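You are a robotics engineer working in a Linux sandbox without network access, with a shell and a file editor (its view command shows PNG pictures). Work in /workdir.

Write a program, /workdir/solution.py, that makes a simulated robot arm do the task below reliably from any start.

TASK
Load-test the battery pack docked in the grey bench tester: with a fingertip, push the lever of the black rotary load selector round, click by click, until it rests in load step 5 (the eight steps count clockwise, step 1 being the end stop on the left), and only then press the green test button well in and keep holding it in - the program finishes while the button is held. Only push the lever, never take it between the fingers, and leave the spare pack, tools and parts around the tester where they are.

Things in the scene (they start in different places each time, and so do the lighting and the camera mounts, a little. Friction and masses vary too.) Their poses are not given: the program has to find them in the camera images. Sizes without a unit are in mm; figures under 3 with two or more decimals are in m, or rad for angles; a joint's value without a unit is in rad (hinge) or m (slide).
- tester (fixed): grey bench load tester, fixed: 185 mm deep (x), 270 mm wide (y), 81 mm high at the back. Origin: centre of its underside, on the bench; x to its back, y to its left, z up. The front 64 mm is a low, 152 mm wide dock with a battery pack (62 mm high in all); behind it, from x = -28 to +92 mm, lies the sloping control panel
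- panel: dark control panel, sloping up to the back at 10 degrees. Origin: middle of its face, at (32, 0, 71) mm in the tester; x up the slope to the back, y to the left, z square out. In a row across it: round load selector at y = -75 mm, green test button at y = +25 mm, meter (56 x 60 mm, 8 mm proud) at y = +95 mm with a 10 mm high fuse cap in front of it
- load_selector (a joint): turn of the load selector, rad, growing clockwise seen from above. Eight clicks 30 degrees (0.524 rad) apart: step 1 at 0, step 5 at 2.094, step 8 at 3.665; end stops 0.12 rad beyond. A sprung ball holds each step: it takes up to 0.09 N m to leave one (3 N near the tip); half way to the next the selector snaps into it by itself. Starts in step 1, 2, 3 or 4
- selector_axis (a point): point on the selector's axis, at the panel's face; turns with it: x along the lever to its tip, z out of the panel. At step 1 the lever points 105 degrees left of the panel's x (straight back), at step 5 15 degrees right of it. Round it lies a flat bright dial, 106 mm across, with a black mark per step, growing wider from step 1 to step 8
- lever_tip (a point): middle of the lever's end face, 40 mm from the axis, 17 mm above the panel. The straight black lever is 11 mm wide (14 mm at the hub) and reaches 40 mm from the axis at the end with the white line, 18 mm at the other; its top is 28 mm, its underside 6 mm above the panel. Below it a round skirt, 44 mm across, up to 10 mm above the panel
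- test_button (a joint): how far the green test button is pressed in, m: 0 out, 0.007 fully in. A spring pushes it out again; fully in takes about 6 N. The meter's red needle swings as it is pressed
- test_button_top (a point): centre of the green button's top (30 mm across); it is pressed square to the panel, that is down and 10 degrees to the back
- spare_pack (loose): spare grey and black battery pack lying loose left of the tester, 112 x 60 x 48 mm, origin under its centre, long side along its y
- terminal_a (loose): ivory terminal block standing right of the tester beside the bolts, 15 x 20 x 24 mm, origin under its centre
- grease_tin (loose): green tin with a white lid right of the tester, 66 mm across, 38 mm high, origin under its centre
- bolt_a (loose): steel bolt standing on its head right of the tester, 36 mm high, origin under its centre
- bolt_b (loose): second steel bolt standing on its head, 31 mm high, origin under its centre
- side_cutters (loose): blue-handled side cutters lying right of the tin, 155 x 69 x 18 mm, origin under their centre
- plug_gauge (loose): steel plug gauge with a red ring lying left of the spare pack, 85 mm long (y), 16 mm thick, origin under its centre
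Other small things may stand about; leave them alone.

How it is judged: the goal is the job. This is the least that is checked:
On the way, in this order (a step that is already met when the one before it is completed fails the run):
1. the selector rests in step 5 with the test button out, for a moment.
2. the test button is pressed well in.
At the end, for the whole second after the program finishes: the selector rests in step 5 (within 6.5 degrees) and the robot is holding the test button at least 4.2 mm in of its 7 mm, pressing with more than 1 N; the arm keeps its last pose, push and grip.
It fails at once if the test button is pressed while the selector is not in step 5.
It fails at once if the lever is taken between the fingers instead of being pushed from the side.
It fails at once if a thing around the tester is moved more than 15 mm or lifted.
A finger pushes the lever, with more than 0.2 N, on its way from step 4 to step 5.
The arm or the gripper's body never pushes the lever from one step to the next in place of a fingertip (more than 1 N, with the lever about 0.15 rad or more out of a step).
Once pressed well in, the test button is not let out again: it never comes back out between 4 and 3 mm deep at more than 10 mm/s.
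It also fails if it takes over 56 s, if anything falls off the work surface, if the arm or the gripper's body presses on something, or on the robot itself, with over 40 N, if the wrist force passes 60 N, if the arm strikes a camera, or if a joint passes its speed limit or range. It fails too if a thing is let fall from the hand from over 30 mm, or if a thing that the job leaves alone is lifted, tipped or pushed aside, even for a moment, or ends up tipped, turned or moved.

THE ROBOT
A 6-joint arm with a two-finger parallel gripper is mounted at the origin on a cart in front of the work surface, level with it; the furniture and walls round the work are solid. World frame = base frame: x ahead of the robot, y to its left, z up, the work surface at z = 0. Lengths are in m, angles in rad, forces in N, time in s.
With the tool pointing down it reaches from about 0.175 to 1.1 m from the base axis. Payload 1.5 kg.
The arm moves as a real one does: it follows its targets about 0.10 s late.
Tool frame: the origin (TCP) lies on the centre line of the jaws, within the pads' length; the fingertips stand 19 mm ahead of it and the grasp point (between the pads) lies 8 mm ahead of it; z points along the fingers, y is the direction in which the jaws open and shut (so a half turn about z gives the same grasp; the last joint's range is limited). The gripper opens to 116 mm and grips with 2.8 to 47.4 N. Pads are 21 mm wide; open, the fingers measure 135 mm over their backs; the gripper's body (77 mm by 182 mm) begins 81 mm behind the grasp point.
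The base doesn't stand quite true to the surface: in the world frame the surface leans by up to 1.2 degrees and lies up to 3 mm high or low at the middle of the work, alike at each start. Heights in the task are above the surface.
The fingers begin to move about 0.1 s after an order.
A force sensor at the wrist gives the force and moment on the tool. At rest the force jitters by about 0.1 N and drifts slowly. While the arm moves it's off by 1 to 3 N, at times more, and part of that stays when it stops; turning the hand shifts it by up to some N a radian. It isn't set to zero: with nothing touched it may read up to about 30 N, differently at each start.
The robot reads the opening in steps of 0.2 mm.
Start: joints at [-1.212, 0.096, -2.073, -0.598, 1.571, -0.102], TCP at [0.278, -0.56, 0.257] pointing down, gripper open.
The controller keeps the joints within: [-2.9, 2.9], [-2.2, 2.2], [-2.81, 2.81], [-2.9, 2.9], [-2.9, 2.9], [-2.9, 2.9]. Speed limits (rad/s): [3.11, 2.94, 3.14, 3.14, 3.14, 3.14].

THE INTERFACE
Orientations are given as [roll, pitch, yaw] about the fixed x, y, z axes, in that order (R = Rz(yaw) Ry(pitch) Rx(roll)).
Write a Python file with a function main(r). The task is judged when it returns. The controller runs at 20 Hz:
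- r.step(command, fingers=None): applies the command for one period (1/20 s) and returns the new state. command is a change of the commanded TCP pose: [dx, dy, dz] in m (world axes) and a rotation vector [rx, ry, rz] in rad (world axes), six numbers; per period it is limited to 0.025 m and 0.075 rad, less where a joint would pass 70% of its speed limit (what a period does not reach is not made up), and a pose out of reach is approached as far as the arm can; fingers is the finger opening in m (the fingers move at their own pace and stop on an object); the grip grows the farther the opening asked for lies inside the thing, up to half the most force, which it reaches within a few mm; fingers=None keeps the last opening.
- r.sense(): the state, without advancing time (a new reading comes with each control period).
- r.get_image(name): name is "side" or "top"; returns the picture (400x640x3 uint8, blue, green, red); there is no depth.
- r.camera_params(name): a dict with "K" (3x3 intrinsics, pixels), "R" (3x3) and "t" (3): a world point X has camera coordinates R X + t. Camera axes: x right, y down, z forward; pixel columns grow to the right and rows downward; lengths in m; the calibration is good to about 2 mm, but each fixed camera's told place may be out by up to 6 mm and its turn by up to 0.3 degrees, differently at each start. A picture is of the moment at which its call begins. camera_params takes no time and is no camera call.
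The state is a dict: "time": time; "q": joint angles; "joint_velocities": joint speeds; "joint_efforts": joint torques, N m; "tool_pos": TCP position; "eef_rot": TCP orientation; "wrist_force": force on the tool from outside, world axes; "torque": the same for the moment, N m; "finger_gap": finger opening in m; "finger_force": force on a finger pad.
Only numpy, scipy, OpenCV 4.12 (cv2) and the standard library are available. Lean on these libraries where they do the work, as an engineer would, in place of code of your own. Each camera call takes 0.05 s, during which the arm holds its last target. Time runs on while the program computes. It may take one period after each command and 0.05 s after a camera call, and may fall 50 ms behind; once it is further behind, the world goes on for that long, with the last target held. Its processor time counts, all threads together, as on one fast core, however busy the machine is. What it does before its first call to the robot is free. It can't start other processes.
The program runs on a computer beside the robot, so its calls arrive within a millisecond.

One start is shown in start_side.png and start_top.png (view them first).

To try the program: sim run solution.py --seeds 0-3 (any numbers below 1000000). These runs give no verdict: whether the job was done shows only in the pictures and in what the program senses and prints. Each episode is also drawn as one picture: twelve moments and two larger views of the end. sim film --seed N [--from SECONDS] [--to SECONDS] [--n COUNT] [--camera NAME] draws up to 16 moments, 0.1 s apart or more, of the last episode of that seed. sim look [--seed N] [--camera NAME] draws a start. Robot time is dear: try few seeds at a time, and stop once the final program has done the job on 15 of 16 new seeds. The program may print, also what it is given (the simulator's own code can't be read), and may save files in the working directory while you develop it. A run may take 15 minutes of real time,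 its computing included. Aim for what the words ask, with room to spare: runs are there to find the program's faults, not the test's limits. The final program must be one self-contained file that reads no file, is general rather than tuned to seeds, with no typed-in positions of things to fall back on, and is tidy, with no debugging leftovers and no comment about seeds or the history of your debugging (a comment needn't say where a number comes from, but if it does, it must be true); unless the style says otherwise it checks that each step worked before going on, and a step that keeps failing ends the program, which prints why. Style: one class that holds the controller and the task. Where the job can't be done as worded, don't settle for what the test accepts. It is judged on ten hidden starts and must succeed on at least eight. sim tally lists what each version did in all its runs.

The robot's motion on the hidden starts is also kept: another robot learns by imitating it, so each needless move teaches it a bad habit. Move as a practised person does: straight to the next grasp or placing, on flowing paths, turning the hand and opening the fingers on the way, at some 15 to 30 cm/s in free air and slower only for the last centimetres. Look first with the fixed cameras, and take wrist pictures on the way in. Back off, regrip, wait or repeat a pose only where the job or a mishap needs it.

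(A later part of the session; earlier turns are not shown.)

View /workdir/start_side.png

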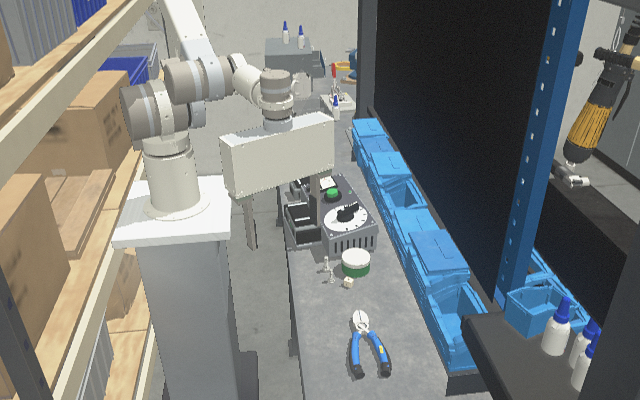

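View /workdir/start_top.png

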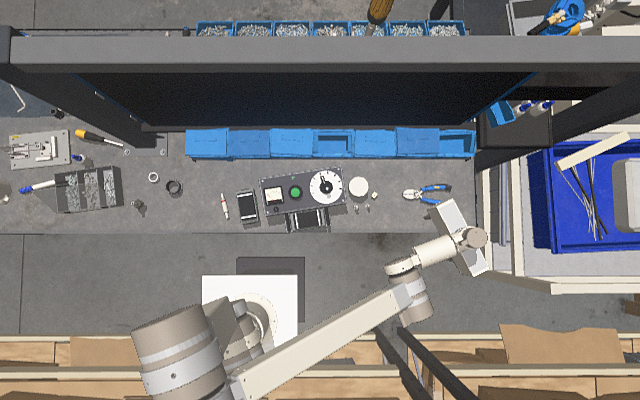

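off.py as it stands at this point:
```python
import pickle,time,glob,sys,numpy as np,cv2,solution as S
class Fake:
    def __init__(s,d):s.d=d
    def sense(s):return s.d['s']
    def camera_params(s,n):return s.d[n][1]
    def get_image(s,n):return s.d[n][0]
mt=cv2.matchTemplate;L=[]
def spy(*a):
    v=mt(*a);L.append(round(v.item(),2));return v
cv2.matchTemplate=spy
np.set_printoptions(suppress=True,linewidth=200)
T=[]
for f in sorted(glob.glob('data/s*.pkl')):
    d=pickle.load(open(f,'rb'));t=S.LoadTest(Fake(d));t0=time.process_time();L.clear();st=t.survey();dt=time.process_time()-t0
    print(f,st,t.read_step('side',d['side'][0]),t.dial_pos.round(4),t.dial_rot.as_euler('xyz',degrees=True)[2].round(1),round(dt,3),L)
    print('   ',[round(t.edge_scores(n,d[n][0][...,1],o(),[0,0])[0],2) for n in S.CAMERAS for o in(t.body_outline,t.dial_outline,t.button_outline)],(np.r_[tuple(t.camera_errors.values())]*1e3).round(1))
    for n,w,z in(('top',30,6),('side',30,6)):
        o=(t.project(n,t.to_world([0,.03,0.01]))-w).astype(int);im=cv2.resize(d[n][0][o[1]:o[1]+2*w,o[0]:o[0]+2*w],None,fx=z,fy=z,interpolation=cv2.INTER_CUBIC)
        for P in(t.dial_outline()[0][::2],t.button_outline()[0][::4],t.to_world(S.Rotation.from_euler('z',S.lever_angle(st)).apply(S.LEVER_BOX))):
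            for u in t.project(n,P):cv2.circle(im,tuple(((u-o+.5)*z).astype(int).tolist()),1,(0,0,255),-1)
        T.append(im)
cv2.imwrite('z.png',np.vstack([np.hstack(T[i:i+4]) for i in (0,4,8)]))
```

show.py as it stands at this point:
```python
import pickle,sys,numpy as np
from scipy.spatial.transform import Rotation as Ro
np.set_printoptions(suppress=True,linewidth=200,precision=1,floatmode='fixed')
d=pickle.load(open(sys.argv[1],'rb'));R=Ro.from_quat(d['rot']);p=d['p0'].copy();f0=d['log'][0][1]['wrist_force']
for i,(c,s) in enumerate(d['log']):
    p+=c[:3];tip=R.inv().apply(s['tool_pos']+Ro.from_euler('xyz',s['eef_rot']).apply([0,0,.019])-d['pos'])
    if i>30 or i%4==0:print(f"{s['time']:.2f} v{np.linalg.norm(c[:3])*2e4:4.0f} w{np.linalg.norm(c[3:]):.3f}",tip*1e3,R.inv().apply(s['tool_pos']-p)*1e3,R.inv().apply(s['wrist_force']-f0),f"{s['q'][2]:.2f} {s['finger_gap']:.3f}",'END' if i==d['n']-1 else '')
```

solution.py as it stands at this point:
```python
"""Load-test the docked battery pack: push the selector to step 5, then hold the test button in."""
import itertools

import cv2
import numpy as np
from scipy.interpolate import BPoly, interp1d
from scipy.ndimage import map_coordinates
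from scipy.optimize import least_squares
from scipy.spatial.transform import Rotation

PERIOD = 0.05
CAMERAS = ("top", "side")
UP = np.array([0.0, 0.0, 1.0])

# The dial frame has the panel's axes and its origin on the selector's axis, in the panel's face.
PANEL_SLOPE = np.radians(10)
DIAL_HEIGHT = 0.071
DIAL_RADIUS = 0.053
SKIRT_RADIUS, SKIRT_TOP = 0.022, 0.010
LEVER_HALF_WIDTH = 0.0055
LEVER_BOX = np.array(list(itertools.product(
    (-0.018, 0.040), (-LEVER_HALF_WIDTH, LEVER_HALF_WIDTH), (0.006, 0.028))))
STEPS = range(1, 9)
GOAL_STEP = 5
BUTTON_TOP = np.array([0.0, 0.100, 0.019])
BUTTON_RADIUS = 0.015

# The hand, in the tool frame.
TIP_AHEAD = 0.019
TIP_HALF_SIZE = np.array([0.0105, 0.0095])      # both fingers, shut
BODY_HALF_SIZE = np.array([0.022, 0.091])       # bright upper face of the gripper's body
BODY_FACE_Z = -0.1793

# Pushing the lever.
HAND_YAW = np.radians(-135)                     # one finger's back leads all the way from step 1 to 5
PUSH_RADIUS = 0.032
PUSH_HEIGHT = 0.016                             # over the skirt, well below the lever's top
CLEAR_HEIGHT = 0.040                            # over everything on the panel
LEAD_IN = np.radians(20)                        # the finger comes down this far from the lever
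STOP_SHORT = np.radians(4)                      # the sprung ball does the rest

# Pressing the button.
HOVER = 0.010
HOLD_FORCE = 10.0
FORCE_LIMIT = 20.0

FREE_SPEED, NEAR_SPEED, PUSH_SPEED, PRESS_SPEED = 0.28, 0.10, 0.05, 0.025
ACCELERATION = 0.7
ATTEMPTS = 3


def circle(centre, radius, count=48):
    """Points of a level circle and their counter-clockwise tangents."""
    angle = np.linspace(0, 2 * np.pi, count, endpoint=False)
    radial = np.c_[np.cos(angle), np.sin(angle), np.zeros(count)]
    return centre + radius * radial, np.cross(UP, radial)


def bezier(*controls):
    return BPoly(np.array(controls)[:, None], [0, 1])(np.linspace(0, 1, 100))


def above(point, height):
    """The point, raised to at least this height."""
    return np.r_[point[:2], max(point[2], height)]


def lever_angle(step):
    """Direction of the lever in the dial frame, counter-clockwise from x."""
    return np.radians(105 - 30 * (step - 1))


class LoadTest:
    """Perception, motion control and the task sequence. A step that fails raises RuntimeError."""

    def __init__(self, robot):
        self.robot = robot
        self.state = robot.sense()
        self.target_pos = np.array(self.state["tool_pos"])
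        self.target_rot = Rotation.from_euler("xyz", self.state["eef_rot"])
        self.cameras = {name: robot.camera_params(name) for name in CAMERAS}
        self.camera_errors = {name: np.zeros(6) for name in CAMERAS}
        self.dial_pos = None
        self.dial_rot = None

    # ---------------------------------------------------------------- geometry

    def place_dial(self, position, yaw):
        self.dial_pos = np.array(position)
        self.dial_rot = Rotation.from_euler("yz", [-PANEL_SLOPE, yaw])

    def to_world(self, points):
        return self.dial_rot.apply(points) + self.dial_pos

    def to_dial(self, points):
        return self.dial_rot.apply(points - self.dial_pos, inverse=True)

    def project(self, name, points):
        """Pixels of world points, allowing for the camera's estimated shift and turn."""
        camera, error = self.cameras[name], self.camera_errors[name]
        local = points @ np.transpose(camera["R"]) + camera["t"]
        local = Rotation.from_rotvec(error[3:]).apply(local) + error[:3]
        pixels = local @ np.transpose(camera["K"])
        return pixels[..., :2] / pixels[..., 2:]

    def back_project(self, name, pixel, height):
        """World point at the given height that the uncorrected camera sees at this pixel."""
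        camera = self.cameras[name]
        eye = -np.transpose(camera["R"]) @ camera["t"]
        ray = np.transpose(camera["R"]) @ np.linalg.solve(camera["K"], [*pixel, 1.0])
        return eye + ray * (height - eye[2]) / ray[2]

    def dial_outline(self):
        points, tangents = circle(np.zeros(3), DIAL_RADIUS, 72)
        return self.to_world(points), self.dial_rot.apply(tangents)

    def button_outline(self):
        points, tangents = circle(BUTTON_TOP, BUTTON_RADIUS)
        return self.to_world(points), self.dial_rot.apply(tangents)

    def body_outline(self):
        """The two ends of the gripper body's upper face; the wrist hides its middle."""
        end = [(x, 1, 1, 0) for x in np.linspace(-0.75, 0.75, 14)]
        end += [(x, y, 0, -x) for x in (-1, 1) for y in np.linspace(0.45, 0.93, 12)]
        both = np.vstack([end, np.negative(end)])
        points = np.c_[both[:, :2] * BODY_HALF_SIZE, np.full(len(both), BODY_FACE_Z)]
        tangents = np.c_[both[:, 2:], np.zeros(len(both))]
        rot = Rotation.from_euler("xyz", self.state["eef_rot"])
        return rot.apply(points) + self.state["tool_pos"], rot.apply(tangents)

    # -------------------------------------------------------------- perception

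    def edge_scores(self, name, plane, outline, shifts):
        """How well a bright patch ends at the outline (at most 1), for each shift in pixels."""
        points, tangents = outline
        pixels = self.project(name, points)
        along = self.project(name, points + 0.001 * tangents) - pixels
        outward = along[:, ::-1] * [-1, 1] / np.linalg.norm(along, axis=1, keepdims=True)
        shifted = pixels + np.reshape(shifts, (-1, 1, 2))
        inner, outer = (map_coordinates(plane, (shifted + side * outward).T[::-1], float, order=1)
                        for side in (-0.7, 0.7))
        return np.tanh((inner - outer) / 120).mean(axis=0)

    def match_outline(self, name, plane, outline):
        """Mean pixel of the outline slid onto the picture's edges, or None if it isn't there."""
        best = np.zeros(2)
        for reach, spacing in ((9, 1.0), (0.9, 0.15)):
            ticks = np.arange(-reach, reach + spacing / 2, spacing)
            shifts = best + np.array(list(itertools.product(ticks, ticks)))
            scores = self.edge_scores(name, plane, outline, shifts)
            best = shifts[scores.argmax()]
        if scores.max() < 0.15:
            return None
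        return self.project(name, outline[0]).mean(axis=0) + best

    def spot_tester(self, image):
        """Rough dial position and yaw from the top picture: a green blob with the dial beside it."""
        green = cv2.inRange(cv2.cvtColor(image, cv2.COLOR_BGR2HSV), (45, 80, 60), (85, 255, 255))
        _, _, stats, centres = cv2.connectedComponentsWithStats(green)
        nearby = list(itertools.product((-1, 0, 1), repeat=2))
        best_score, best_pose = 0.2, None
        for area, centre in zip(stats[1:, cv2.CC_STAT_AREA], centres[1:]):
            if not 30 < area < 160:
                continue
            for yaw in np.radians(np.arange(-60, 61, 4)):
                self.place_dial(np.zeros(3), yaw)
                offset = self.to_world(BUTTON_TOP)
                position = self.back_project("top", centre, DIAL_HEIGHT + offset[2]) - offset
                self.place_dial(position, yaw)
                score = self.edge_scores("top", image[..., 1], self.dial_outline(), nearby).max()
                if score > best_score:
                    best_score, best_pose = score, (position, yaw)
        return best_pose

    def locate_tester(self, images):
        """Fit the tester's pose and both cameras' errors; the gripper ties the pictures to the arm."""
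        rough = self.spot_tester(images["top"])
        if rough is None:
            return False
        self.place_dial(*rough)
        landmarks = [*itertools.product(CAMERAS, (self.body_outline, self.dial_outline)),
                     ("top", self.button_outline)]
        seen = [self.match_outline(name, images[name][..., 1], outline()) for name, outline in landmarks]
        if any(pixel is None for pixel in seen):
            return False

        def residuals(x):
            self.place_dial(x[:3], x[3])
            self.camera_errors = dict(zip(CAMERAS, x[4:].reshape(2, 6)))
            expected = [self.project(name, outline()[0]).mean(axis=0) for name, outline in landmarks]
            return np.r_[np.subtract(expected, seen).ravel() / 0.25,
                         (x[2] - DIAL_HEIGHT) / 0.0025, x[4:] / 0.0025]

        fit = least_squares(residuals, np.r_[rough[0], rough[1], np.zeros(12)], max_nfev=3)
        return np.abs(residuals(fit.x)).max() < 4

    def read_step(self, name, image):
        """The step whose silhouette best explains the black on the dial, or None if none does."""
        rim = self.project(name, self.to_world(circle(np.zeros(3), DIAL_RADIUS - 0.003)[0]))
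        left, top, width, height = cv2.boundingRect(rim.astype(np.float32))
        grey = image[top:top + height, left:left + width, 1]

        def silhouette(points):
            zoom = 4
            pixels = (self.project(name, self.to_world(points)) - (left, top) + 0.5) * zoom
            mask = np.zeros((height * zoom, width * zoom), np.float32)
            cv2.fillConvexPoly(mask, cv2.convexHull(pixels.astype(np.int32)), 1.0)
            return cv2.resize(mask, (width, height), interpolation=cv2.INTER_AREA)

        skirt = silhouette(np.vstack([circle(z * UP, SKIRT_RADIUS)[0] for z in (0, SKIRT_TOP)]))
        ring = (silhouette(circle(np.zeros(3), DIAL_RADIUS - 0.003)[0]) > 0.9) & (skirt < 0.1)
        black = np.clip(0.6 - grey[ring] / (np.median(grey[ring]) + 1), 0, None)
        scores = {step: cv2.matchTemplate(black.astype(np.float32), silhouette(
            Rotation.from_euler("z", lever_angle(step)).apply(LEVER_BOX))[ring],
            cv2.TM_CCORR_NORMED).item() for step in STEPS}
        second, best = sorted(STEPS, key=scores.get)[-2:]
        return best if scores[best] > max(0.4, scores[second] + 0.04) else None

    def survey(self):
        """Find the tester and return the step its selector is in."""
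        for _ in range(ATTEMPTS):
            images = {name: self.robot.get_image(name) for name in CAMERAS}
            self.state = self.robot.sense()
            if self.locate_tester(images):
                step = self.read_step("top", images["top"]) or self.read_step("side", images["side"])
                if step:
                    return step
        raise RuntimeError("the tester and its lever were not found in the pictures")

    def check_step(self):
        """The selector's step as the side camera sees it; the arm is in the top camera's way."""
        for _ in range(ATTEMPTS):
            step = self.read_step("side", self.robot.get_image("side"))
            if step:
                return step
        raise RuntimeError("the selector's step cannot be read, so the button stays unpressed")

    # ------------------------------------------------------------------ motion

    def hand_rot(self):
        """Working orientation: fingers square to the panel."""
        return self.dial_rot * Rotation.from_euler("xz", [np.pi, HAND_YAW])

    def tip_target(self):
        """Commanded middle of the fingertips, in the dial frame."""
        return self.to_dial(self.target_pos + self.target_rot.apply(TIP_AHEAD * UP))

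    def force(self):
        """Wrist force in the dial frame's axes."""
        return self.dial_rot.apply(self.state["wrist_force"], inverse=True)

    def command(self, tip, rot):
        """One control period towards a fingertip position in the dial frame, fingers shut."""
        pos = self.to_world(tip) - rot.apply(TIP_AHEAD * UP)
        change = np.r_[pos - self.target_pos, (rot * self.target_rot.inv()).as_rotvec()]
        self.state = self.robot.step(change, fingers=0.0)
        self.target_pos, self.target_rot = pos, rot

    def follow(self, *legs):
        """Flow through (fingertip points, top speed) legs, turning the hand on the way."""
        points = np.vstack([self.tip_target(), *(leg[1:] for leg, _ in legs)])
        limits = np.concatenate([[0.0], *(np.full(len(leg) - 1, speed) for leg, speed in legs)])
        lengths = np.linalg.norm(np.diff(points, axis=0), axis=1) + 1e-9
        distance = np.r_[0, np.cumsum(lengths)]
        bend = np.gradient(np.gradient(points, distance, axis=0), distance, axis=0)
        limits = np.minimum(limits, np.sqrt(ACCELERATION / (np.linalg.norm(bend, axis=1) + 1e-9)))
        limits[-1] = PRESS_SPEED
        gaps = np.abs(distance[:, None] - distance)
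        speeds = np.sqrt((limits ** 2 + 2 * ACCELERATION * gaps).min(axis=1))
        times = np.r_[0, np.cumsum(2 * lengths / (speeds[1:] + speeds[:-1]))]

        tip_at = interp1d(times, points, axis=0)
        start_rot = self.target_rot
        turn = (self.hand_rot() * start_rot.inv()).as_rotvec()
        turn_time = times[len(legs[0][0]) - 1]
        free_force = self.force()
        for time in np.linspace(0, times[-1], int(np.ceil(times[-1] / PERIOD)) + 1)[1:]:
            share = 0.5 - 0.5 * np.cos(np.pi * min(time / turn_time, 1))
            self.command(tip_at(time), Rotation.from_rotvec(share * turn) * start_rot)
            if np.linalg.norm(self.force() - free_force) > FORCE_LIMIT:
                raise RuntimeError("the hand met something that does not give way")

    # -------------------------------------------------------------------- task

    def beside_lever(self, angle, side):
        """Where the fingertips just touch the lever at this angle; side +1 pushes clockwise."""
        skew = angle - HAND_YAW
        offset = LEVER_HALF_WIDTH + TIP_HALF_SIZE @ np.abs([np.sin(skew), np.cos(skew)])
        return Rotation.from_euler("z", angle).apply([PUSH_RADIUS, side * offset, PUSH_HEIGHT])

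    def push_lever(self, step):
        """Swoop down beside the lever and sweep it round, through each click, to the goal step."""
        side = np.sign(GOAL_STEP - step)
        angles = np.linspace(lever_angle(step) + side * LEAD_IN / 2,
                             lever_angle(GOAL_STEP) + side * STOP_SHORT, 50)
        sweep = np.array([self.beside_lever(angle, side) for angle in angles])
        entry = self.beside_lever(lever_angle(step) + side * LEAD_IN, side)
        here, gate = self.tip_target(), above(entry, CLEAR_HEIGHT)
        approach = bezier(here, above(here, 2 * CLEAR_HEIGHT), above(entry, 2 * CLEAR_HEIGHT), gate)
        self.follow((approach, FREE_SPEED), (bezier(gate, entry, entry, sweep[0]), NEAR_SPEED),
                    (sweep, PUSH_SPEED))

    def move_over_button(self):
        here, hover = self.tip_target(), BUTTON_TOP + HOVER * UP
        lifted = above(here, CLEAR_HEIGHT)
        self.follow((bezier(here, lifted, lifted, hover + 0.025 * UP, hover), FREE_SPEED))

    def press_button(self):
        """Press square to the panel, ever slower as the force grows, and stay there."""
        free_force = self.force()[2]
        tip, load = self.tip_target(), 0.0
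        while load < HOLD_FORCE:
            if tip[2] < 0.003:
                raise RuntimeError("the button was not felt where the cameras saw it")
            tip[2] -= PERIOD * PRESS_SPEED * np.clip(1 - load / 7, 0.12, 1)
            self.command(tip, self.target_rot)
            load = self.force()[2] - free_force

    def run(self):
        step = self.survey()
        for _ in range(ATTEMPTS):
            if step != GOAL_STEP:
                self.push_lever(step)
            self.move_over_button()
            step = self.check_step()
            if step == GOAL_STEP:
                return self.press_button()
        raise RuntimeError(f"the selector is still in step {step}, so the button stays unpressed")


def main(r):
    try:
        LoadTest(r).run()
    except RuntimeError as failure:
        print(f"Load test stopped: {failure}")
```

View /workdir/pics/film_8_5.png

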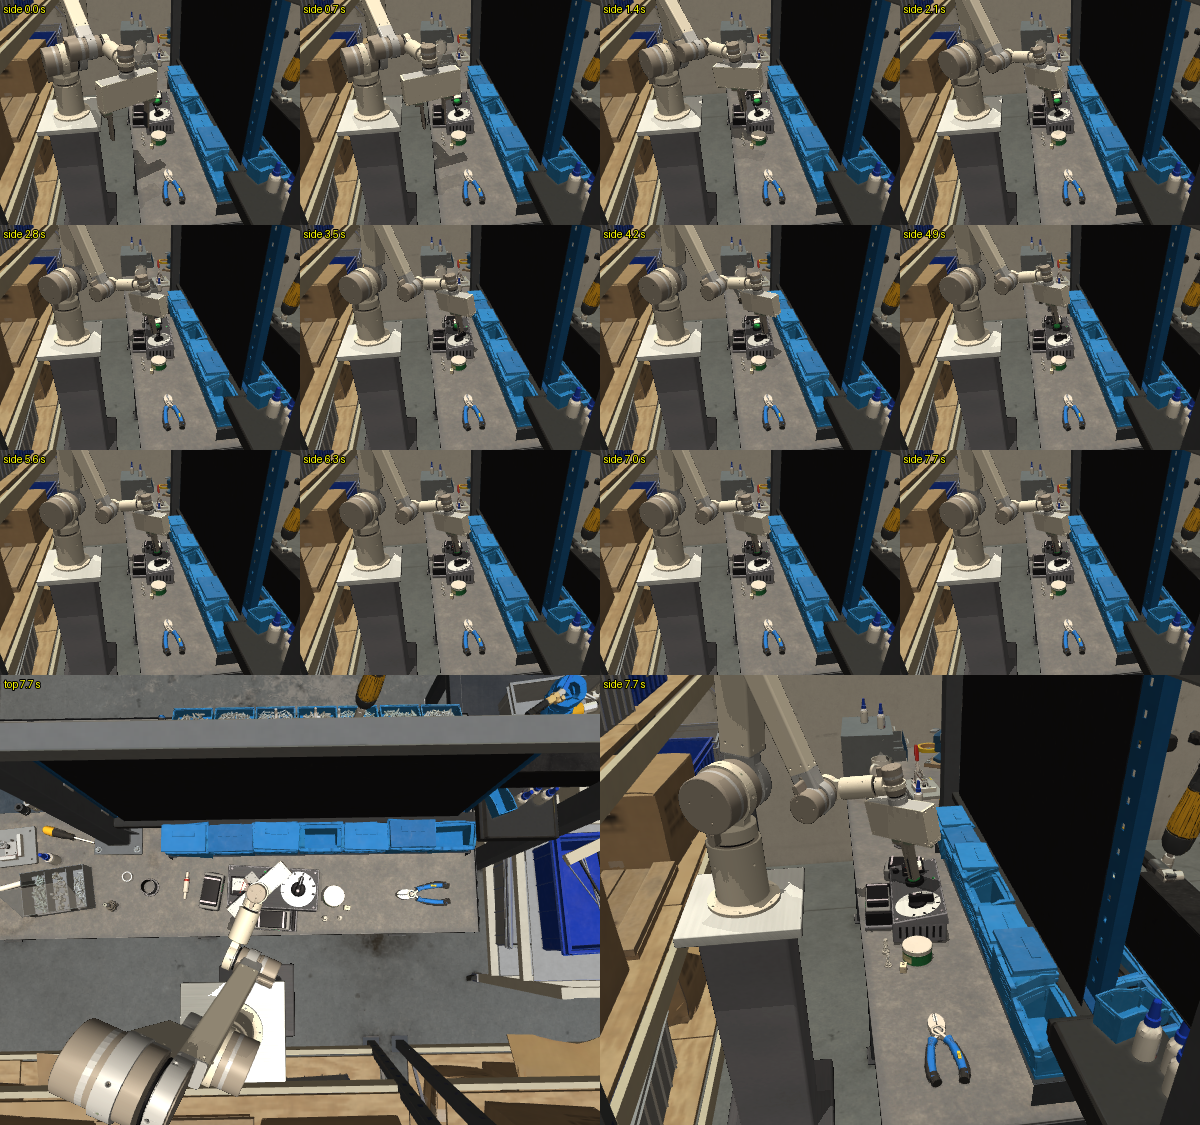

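```bash
cd /workdir; python3 - <<'E'
s=open('solution.py').read()
a=s.index("    def press_button");b=s.index("    def run(")
s=s[:a]+'''    def press_down(self, speed):
        """One period of pressing square to the panel; returns the force out of the panel."""
        self.command(self.tip_target() - speed * PERIOD * UP, self.target_rot)
        return self.force()[2]

    def press_button(self):
        """Press ever slower the deeper the button goes, up to its end stop, and stay there."""
        free_force = np.median([self.press_down(PRESS_SPEED) for _ in range(4)])
        touch_height = self.tip_height()
        load = depth = 0.0
        while load < STOP_FORCE or depth < WELL_IN:
            if load > FORCE_LIMIT:
                raise RuntimeError(f"the button gave way by only {1000 * depth:.1f} mm")
            if self.tip_target()[2] < BUTTON_TOP[2] - BUTTON_TRAVEL - HOVER:
                raise RuntimeError("the button was not felt where the cameras saw it")
            progress = max(depth / BUTTON_TRAVEL, load / BUTTON_FORCE)
            load = self.press_down(max(PRESS_SPEED * (0.9 - progress), CREEP_SPEED)) - free_force
            if load < TOUCH_FORCE:
                touch_height = self.tip_height()
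            depth = touch_height - self.tip_height()
        load = np.median([self.press_down(0.0) for _ in range(3)]) - free_force
        if load < 0.8 * BUTTON_FORCE:
            raise RuntimeError("the finger lost the button")
        print(f"Selector in step {GOAL_STEP}; holding the test button in with {load:.0f} N.")

'''+s[b:]
s=s.replace('''    def force(self):''','''    def tip_height(self):
        """Measured height of the fingertips over the dial, with the hand square to it."""
        return self.to_dial(self.state["tool_pos"])[2] - TIP_AHEAD

    def force(self):''')
s=s.replace("0.100, 0.019]","0.100, 0.020]").replace("BUTTON_RADIUS = 0.015\n","BUTTON_RADIUS = 0.015\nBUTTON_TRAVEL, BUTTON_FORCE = 0.007, 6.0\n")
s=s.replace("HOLD_FORCE = 10.0\nFORCE_LIMIT = 20.0\n","WELL_IN = 0.005\nTOUCH_FORCE = 1.3\nSTOP_FORCE = 9.0                                # more than the spring alone can give\n")
s=s.replace("PRESS_SPEED = 0.28, 0.10, 0.05, 0.025\nACCELERATION = 0.7\n","PRESS_SPEED, CREEP_SPEED = 0.28, 0.10, 0.05, 0.025, 0.002\nACCELERATION = 0.7\nFORCE_LIMIT = 20.0\n")
s=s.replace("PUSH_RADIUS = 0.032","PUSH_RADIUS = 0.033").replace("np.radians(4)  ","np.radians(2)  ")
s=s.replace("np.clip(0.6 - grey[ring]","np.clip(LEVER_SHADE[name] - grey[ring]")
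s=s.replace('''UP = np''','''# Brightness, relative to the dial, below which a pixel may be lever; from above its white line pales it.
LEVER_SHADE = {"top": 0.8, "side": 0.5}
UP = np''')
open('solution.py','w').write(s)
E
cat > summ.py <<'E'
import pickle,sys,numpy as np,cv2,solution as S
from scipy.spatial.transform import Rotation as Ro
np.set_printoptions(suppress=True,linewidth=200,precision=1,floatmode='fixed')
mt=cv2.matchTemplate;L=[]
def spy(*a):
    v=mt(*a);L.append(round(v.item(),2));return v
cv2.matchTemplate=spy;T=[]
for f in sys.argv[1:]:
    d=pickle.load(open(f,'rb'));t=S.LoadTest.__new__(S.LoadTest);t.cameras=d['cams'];t.camera_errors=d['err'];t.dial_pos=d['pos'];t.dial_rot=R=Ro.from_quat(d['rot'])
    st=[s for c,s in d['log']];tip=np.array([t.to_dial(s['tool_pos']+Ro.from_euler('xyz',s['eef_rot']).apply([0,0,.019])) for s in st])*1e3
    F=R.inv().apply([s['wrist_force']-st[0]['wrist_force'] for s in st]);sw=(tip[:,2]<20)&(tip[:,1]<60)
    L.clear();a=t.read_step('top',d['ims'][0][1]);ta=sorted(L)[-2:];L.clear();b=t.read_step('side',d['ims'][-1][1])
    t.state=d['ims'][1][2];es=min(t.edge_scores(n,im[...,1],o(),[0,0])[0] for n,im,_ in d['ims'][:2] for o in(t.body_outline,t.dial_outline))
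    print(f[5:-4],d['pos']*1e3,f"yaw{R.as_euler('xyz',degrees=True)[2]:.0f} edge{es:.2f}",a,ta,'->',b,L[3:6],'pics',len(d['ims']),f"q3 {min(s['q'][2] for s in st):.2f} q6 {max(s['q'][5] for s in st):.2f} Fsw {np.linalg.norm(F[sw],axis=1).max():.1f} hold {F[-1,2]:.1f}",tip[-1],f"w{max(np.linalg.norm(c[3:]) for c,s in d['log']):.3f}")
    o=(t.project('side',t.to_world([0,.03,0.01]))-32).astype(int);T.append(cv2.resize(d['ims'][-1][1][o[1]:o[1]+64,o[0]:o[0]+64],None,fx=5,fy=5,interpolation=cv2.INTER_CUBIC))
while len(T)%4:T.append(T[0]*0)
cv2.imwrite('z.png',np.vstack([np.hstack(T[i:i+4]) for i in range(0,len(T),4)]))
E
cat solution.py tail.txt > dev.py; sim run dev.py --seeds 0-2; python3 summ.py data/r*.pkl; cp z.png z1.png; python3 off.py | grep data
python3 - <<'E'
import numpy as np
for x in(.39,.405,.42):
  for y in(-.12,-.15,-.18):
    o=[]
    for dx,dy in((-.032,.014),(-.02,.098)):
        w=np.array([x+dx-.045,y+dy,.085+.238]);r=np.sqrt(w[0]**2+w[1]**2-.0639**2)-.1685*.987;z=w[2]-.287-.1685*.16
        o.append(np.arccos((r*r+z*z-.4728**2-.4937**2)/2/.4728/.4937).round(3))
    print(x,y,o)
E
```

View /workdir/z1.png

```text
seed 0: ran (7.85 s, 0.05 s of it while the program computed)
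  peaks (forces smoothed over 0.04 s; joint_speed as a share of its limit): {'wrist_N': 13.83, 'joint_speed': 0.56}
  printed:
    Selector in step 5; holding the test button in with 14 N.
    saved 28729
seed 1: ran (8.97 s, 0.07 s of it while the program computed)
  peaks (forces smoothed over 0.04 s; joint_speed as a share of its limit): {'wrist_N': 15.46, 'joint_speed': 0.41}
  printed:
    Selector in step 5; holding the test button in with 15 N.
    saved 17659
seed 2: ran (8.27 s, 0.07 s of it while the program computed)
  peaks (forces smoothed over 0.04 s; joint_speed as a share of its limit): {'wrist_N': 13.6, 'joint_speed': 0.54}
  printed:
    Selector in step 5; holding the test button in with 14 N.
    saved 28168
seed 0 drawn, picture: /workdir/pics/film_11_0.png
seed 1 drawn, picture: /workdir/pics/film_11_1.png
seed 2 drawn, picture: /workdir/pics/film_11_2.png
3 run
r17659 [ 435.1 -176.6   72.2] yaw9 edge0.39 2 [0.09, 0.63] -> 5 [0.57, 0.77, 0.64] pics 3 q3 -2.70 q6 1.82 Fsw 11.7 hold 15.4 [ 0.3 99.3 14.2] w0.045
r20735 [ 423.1 -207.4   74.0] yaw-4 edge0.58 1 [0.0, 0.67] -> 5 [0.62, 0.77, 0.53] pics 3 q3 -2.68 q6 2.01 Fsw 7.5 hold 26.4 [ 1.1 98.9 12.9] w0.058
r28168 [ 410.6 -281.7   75.1] yaw-8 edge0.40 3 [0.09, 0.59] -> 5 [0.54, 0.67, 0.46] pics 3 q3 -2.62 q6 1.91 Fsw 8.2 hold 13.7 [ 0.2 99.5 13.0] w0.067
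r28729 [ 412.6 -287.3   74.4] yaw-10 edge0.45 4 [0.04, 0.69] -> 5 [0.63, 0.75, 0.5] pics 3 q3 -2.61 q6 1.94 Fsw 4.3 hold 13.8 [-0.1 99.6 13.8] w0.069
data/s0.pkl 4 4 [ 0.4126 -0.2873  0.0744] -9.8 0.063 [0.0, 0.0, 0.0, 0.69, 0.04, 0.0, 0.0, 0.0, 0.07, 0.27, 0.63, 0.77, 0.69, 0.24, 0.05, 0.14]
data/s1.pkl 2 2 [ 0.4351 -0.1766  0.0722] 8.8 0.06 [0.09, 0.63, -0.0, 0.0, -0.0, -0.0, 0.0, 0.0, 0.33, 0.67, 0.38, 0.27, 0.19, 0.17, 0.26, 0.48]
data/s2.pkl 3 3 [ 0.4106 -0.2817  0.0751] -7.8 0.059 [-0.0, -0.0, 0.59, 0.05, 0.0, -0.0, -0.0, 0.09, 0.1, 0.4, 0.7, 0.52, 0.45, 0.1, 0.08, 0.18]
data/s3.pkl 1 1 [ 0.4202 -0.2882  0.0728] 1.8 0.058 [0.63, -0.0, -0.0, 0.0, -0.0, 0.0, -0.0, 0.01, 0.78, 0.24, 0.17, 0.26, 0.33, 0.42, 0.47, 0.19]
data/s4.pkl 3 3 [ 0.4189 -0.2533  0.075 ] -8.3 0.054 [0.0, -0.0, 0.71, 0.0, 0.0, 0.0, -0.0, 0.0, 0.16, 0.45, 0.72, 0.53, 0.45, 0.15, 0.13, 0.25]
data/s5.pkl 1 1 [ 0.4232 -0.2071  0.0737] -4.3 0.057 [0.67, -0.0, 0.0, 0.0, 0.0, 0.0, 0.0, -0.0, 0.55, 0.14, 0.24, 0.25, 0.21, 0.27, 0.32, 0.12]
0.39 -0.12 [np.float64(2.816), np.float64(2.826)]
0.39 -0.15 [np.float64(2.792), np.float64(2.818)]
0.39 -0.18 [np.float64(2.764), np.float64(2.805)]
0.405 -0.12 [np.float64(2.785), np.float64(2.794)]
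0.405 -0.15 [np.float64(2.763), np.float64(2.787)]
0.405 -0.18 [np.float64(2.736), np.float64(2.774)]
0.42 -0.12 [np.float64(2.754), np.float64(2.761)]
0.42 -0.15 [np.float64(2.733), np.float64(2.755)]
0.42 -0.18 [np.float64(2.707), np.float64(2.743)]
```

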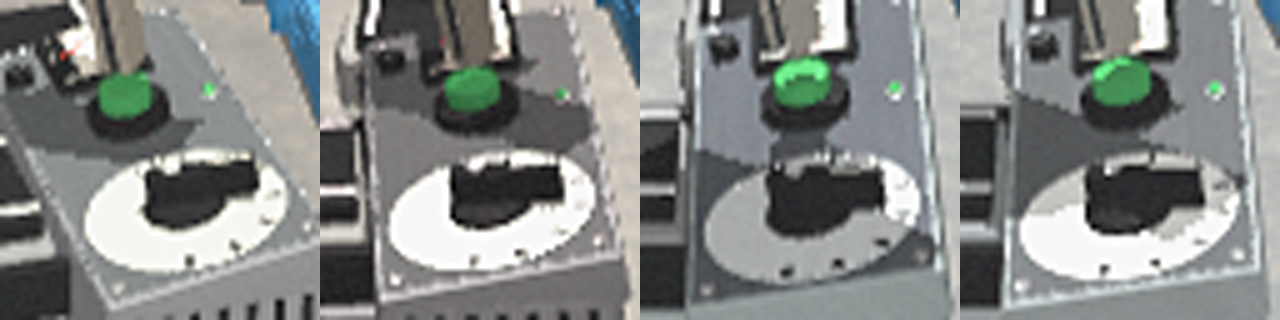

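```bash
cd /workdir; python3 show.py data/r17659.pkl | sed -n '18,55p;72,130p'
```

```text
2.22 v  99 w0.000 [-19.1  28.7  42.6] [ 3.2 -2.4 12.9] [-1.5  0.4 -0.5] -2.67 0.000 
2.27 v  99 w0.000 [-18.8  28.7  38.2] [ 3.4 -2.5 13.4] [-1.3  0.2  0.7] -2.67 0.000 
2.32 v  93 w0.000 [-18.9  28.6  33.2] [ 2.9 -2.8 13.1] [-1.3  0.4  0.5] -2.67 0.000 
2.37 v  61 w0.000 [-19.4  28.8  27.9] [ 1.5 -3.1 10.7] [-1.5  0.2  0.1] -2.67 0.000 
2.42 v  47 w0.000 [-20.0  29.7  23.0] [-0.9 -3.3  6.8] [-2.2 -0.7  0.3] -2.67 0.000 
2.47 v  69 w0.000 [-20.6  31.3  19.0] [-4.3 -3.4  3.0] [-2.6 -0.7 -0.6] -2.67 0.000 
2.52 v  53 w0.000 [-20.4  33.7  16.5] [-6.5 -2.1  0.5] [-2.7  0.4  0.3] -2.67 0.000 
2.57 v  50 w0.000 [-19.0  35.9  15.5] [-7.5 -0.6 -0.5] [-2.6  0.7 -1.1] -2.67 0.000 
2.62 v  50 w0.000 [-16.1  37.1  15.8] [-7.1  0.1 -0.2] [-1.7  0.6  0.6] -2.67 0.000 
2.67 v  50 w0.000 [-12.5  37.3  16.7] [-5.9  0.0  0.7] [-2.1  0.4  0.8] -2.66 0.000 
2.72 v  50 w0.000 [-8.7 37.1 17.6] [-4.6 -0.3  1.6] [-2.0 -0.2  0.4] -2.66 0.000 
2.77 v  50 w0.000 [-5.7 36.7 18.1] [-4.2 -0.7  2.1] [-6.8  0.3 -1.8] -2.65 0.000 
2.82 v  50 w0.000 [-3.2 36.6 18.1] [-4.1 -0.6  2.1] [-6.8 -1.5 -0.4] -2.65 0.000 
2.87 v  50 w0.000 [-0.6 36.6 18.0] [-4.0 -0.3  2.0] [-5.5 -0.3  0.6] -2.64 0.000 
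2.92 v  50 w0.000 [ 2.1 36.4 17.8] [-3.8  0.0  1.8] [-5.1 -0.4  0.4] -2.64 0.000 
2.97 v  50 w0.000 [ 4.8 36.0 17.7] [-3.5  0.3  1.7] [-4.3  0.2  0.4] -2.63 0.000 
3.02 v  50 w0.000 [ 7.5 35.4 17.6] [-3.1  0.5  1.6] [-2.9  0.2 -0.1] -2.63 0.000 
3.07 v  50 w0.000 [10.1 34.7 17.6] [-2.8  0.8  1.6] [-2.8  0.3  0.1] -2.62 0.000 
3.12 v  50 w0.000 [12.5 33.8 17.6] [-2.8  0.5  1.6] [-1.7 -0.1  0.0] -2.61 0.000 
3.17 v  50 w0.000 [14.3 33.1 17.2] [-3.3  0.6  1.2] [-8.9  3.4  6.9] -2.61 0.000 
3.22 v  50 w0.000 [15.6 32.7 16.7] [-4.2  1.2  0.7] [-8.3  2.3  4.0] -2.61 0.000 
3.27 v  50 w0.000 [17.2 32.3 16.2] [-4.8  1.9  0.2] [-8.0  1.9  1.9] -2.60 0.000 
3.32 v  50 w0.000 [19.2 31.6 16.0] [-4.9  2.5  0.0] [-7.1  1.8  0.4] -2.60 0.000 
3.37 v  50 w0.000 [21.5 30.4 16.1] [-4.6  2.8  0.1] [-5.5  1.6 -0.5] -2.59 0.000 
3.42 v  50 w0.000 [24.2 28.7 16.4] [-3.7  2.8  0.4] [-2.1  1.0  0.2] -2.58 0.000 
3.47 v  50 w0.000 [27.1 26.7 16.9] [-2.6  2.6  0.9] [-3.7  1.6  1.2] -2.58 0.000 
3.52 v  50 w0.000 [28.5 25.6 16.5] [-2.7  3.4  0.5] [-7.3  4.4  2.3] -2.57 0.000 
3.57 v  50 w0.000 [29.9 24.5 16.2] [-2.7  4.3  0.2] [-7.1  3.8  0.4] -2.57 0.000 
3.62 v  50 w0.000 [31.5 23.2 16.0] [-2.4  5.2 -0.0] [-5.5  3.3 -0.5] -2.56 0.000 
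3.67 v  50 w0.000 [33.3 21.8 16.0] [-1.6  6.1 -0.0] [-5.1  3.5 -0.5] -2.56 0.000 
3.72 v  50 w0.000 [35.2 19.9 16.2] [-0.7  6.4  0.2] [-3.7  2.5 -0.5] -2.55 0.000 
3.77 v  40 w0.000 [36.8 17.2 16.6] [0.3 5.7 0.6] [-2.8  2.1 -0.9] -2.55 0.000 
3.82 v  18 w0.000 [38.1 14.4 17.0] [1.6 2.9 0.1] [-1.6  0.4 -0.7] -2.54 0.000 
3.87 v  48 w0.000 [38.8 12.2 17.6] [ 2.2  0.7 -1.7] [-2.2 -0.0  0.2] -2.54 0.000 
3.92 v  81 w0.000 [38.0 11.5 17.5] [ 1.6 -0.2 -5.8] [-2.3  0.3 -0.5] -2.54 0.000 
3.97 v 101 w0.000 [36.9 11.6 18.6] [ 1.0 -1.2 -9.7] [-2.6  0.3 -2.0] -2.54 0.000 
4.02 v  90 w0.000 [37.0 11.5 22.4] [ 2.0 -3.6 -9.6] [-2.9  0.5 -1.4] -2.54 0.000 
4.07 v 106 w0.000 [38.3 11.2 28.3] [ 4.9 -7.7 -6.9] [-1.3  0.8  0.1] -2.54 0.000 
4.97 v  22 w0.000 [ 1.2 98.4 27.3] [ 1.2 -1.6  3.4] [-2.4 -0.5  0.1] -2.70 0.000 
5.02 v  21 w0.000 [ 1.2 98.5 26.0] [ 1.2 -1.5  3.2] [-2.2 -0.2  0.5] -2.70 0.000 
5.07 v  20 w0.000 [ 1.1 98.6 24.9] [ 1.1 -1.4  3.0] [-2.5  0.0  0.2] -2.70 0.000 
5.12 v  21 w0.000 [ 1.0 98.7 23.7] [ 1.0 -1.3  2.9] [-2.0  0.3  0.3] -2.70 0.000 
5.17 v  20 w0.000 [ 0.9 98.9 22.6] [ 0.9 -1.1  2.9] [-2.2  0.3  0.4] -2.70 0.000 
5.22 v  20 w0.000 [ 0.5 99.2 21.5] [ 0.6 -0.8  2.7] [-2.0  0.7  0.1] -2.70 0.000 
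5.27 v  21 w0.000 [ 0.6 99.1 20.6] [ 0.6 -0.8  2.9] [-2.8  0.6  2.8] -2.70 0.000 
5.32 v  10 w0.000 [ 0.5 99.1 19.6] [ 0.5 -0.8  2.4] [-2.2 -0.5  4.0] -2.70 0.000 
5.37 v   5 w0.000 [ 0.5 99.1 18.8] [ 0.5 -0.8  1.8] [-1.4 -1.3  4.0] -2.70 0.000 
5.42 v   5 w0.000 [ 0.5 99.1 18.2] [ 0.5 -0.8  1.5] [-0.4 -2.0  3.8] -2.70 0.000 
5.47 v   6 w0.000 [ 0.5 99.1 17.8] [ 0.5 -0.8  1.5] [-0.4 -2.2  4.2] -2.70 0.000 
5.52 v   4 w0.000 [ 0.5 99.1 17.6] [ 0.5 -0.8  1.5] [-0.2 -2.7  4.5] -2.70 0.000 
5.57 v   3 w0.000 [ 0.5 99.1 17.5] [ 0.5 -0.8  1.5] [ 0.2 -2.6  4.6] -2.70 0.000 
5.62 v   3 w0.000 [ 0.5 99.2 17.3] [ 0.5 -0.8  1.5] [-0.1 -2.9  4.4] -2.70 0.000 
5.67 v   3 w0.000 [ 0.5 99.2 17.1] [ 0.5 -0.8  1.5] [-0.3 -3.0  4.7] -2.70 0.000 
5.72 v   2 w0.000 [ 0.4 99.2 16.9] [ 0.4 -0.7  1.4] [-0.1 -2.7  4.5] -2.70 0.000 
5.77 v   3 w0.000 [ 0.4 99.3 16.8] [ 0.4 -0.7  1.3] [-0.0 -2.8  4.8] -2.70 0.000 
5.82 v   2 w0.000 [ 0.3 99.3 16.6] [ 0.3 -0.6  1.3] [ 0.2 -3.0  4.7] -2.70 0.000 
5.87 v   2 w0.000 [ 0.3 99.4 16.4] [ 0.3 -0.6  1.2] [ 0.7 -3.0  5.0] -2.70 0.000 
5.92 v   2 w0.000 [ 0.2 99.4 16.3] [ 0.3 -0.6  1.1] [ 0.2 -3.0  4.9] -2.70 0.000 
5.97 v   2 w0.000 [ 0.2 99.4 16.1] [ 0.3 -0.6  1.1] [ 0.1 -2.8  5.1] -2.70 0.000 
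6.02 v   2 w0.000 [ 0.3 99.4 16.1] [ 0.3 -0.6  1.1] [ 0.4 -2.9  5.0] -2.70 0.000 
6.07 v   2 w0.000 [ 0.2 99.4 16.0] [ 0.3 -0.6  1.1] [ 0.4 -3.1  5.2] -2.70 0.000 
6.12 v   2 w0.000 [ 0.2 99.4 15.9] [ 0.3 -0.6  1.2] [ 0.4 -3.0  5.2] -2.70 0.000 
6.17 v   2 w0.000 [ 0.3 99.4 15.8] [ 0.3 -0.6  1.2] [ 0.3 -3.3  5.2] -2.70 0.000 
6.22 v   2 w0.000 [ 0.2 99.4 15.7] [ 0.2 -0.6  1.2] [ 0.3 -3.0  5.4] -2.70 0.000 
6.27 v   2 w0.000 [ 0.3 99.4 15.6] [ 0.3 -0.6  1.2] [ 0.2 -3.0  5.4] -2.70 0.000 
6.32 v   2 w0.000 [ 0.2 99.4 15.5] [ 0.3 -0.6  1.2] [ 0.1 -3.2  5.2] -2.70 0.000 
6.37 v   2 w0.000 [ 0.2 99.4 15.4] [ 0.2 -0.6  1.2] [ 0.1 -3.3  5.3] -2.70 0.000 
6.42 v   2 w0.000 [ 0.2 99.4 15.3] [ 0.2 -0.6  1.2] [ 0.4 -3.2  5.6] -2.70 0.000 
6.47 v   2 w0.000 [ 0.2 99.4 15.2] [ 0.2 -0.6  1.2] [ 0.4 -3.1  5.4] -2.70 0.000 
6.52 v   2 w0.000 [ 0.2 99.4 15.1] [ 0.3 -0.6  1.2] [ 0.4 -3.4  5.7] -2.70 0.000 
6.57 v   2 w0.000 [ 0.2 99.4 15.0] [ 0.2 -0.6  1.2] [ 0.7 -3.1  5.6] -2.70 0.000 
6.62 v   2 w0.000 [ 0.2 99.4 14.9] [ 0.2 -0.6  1.2] [ 0.6 -3.3  5.7] -2.70 0.000 
6.67 v   2 w0.000 [ 0.2 99.4 14.8] [ 0.2 -0.6  1.2] [ 0.7 -3.4  6.1] -2.70 0.000 
6.72 v   2 w0.000 [ 0.2 99.4 14.7] [ 0.3 -0.6  1.2] [ 0.6 -3.5  5.9] -2.70 0.000 
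6.77 v   2 w0.000 [ 0.2 99.4 14.6] [ 0.2 -0.6  1.2] [ 0.8 -3.5  6.1] -2.70 0.000 
6.82 v   2 w0.000 [ 0.2 99.4 14.5] [ 0.2 -0.6  1.2] [ 0.9 -3.3  5.7] -2.70 0.000 
6.87 v   2 w0.000 [ 0.2 99.4 14.5] [ 0.2 -0.6  1.2] [ 1.0 -3.3  5.9] -2.70 0.000 
6.92 v   2 w0.000 [ 0.2 99.4 14.4] [ 0.2 -0.6  1.3] [ 0.8 -3.3  5.9] -2.70 0.000 
6.97 v   2 w0.000 [ 0.3 99.4 14.3] [ 0.3 -0.6  1.3] [ 0.3 -3.0  8.3] -2.70 0.000 
7.02 v   2 w0.000 [ 0.3 99.3 14.2] [ 0.3 -0.6  1.3] [-1.2 -2.3 10.9] -2.70 0.000 
7.07 v   0 w0.000 [ 0.3 99.3 14.2] [ 0.3 -0.6  1.3] [-2.9 -1.6 13.4] -2.70 0.000 
7.12 v   0 w0.000 [ 0.3 99.3 14.2] [ 0.3 -0.6  1.3] [-4.2 -1.1 15.3] -2.70 0.000 
7.17 v   0 w0.000 [ 0.3 99.3 14.2] [ 0.3 -0.6  1.3] [-4.2 -1.2 15.4] -2.70 0.000 END
7.22 v   0 w0.000 [ 0.3 99.3 14.2] [ 0.3 -0.6  1.3] [-4.1 -0.8 15.5] -2.70 0.000 
7.27 v   0 w0.000 [ 0.3 99.3 14.2] [ 0.3 -0.6  1.3] [-4.1 -1.1 15.4] -2.70 0.000 
7.32 v   0 w0.000 [ 0.3 99.3 14.2] [ 0.3 -0.6  1.3] [-4.1 -1.2 15.6] -2.70 0.000 
7.37 v   0 w0.000 [ 0.3 99.3 14.2] [ 0.3 -0.6  1.3] [-4.3 -1.1 15.5] -2.70 0.000 
7.42 v   0 w0.000 [ 0.3 99.3 14.2] [ 0.3 -0.6  1.3] [-4.4 -1.2 15.3] -2.70 0.000 
7.47 v   0 w0.000 [ 0.3 99.3 14.2] [ 0.3 -0.6  1.3] [-4.1 -1.2 15.6] -2.70 0.000 
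7.52 v   0 w0.000 [ 0.3 99.3 14.2] [ 0.3 -0.6  1.3] [-4.3 -1.1 15.5] -2.70 0.000 
7.57 v   0 w0.000 [ 0.3 99.3 14.2] [ 0.3 -0.6  1.3] [-4.4 -1.0 15.4] -2.70 0.000 
7.62 v   0 w0.000 [ 0.3 99.3 14.2] [ 0.3 -0.6  1.3] [-4.4 -0.9 15.3] -2.70 0.000 
7.67 v   0 w0.000 [ 0.3 99.3 14.2] [ 0.3 -0.6  1.3] [-4.2 -1.2 15.4] -2.70 0.000
```

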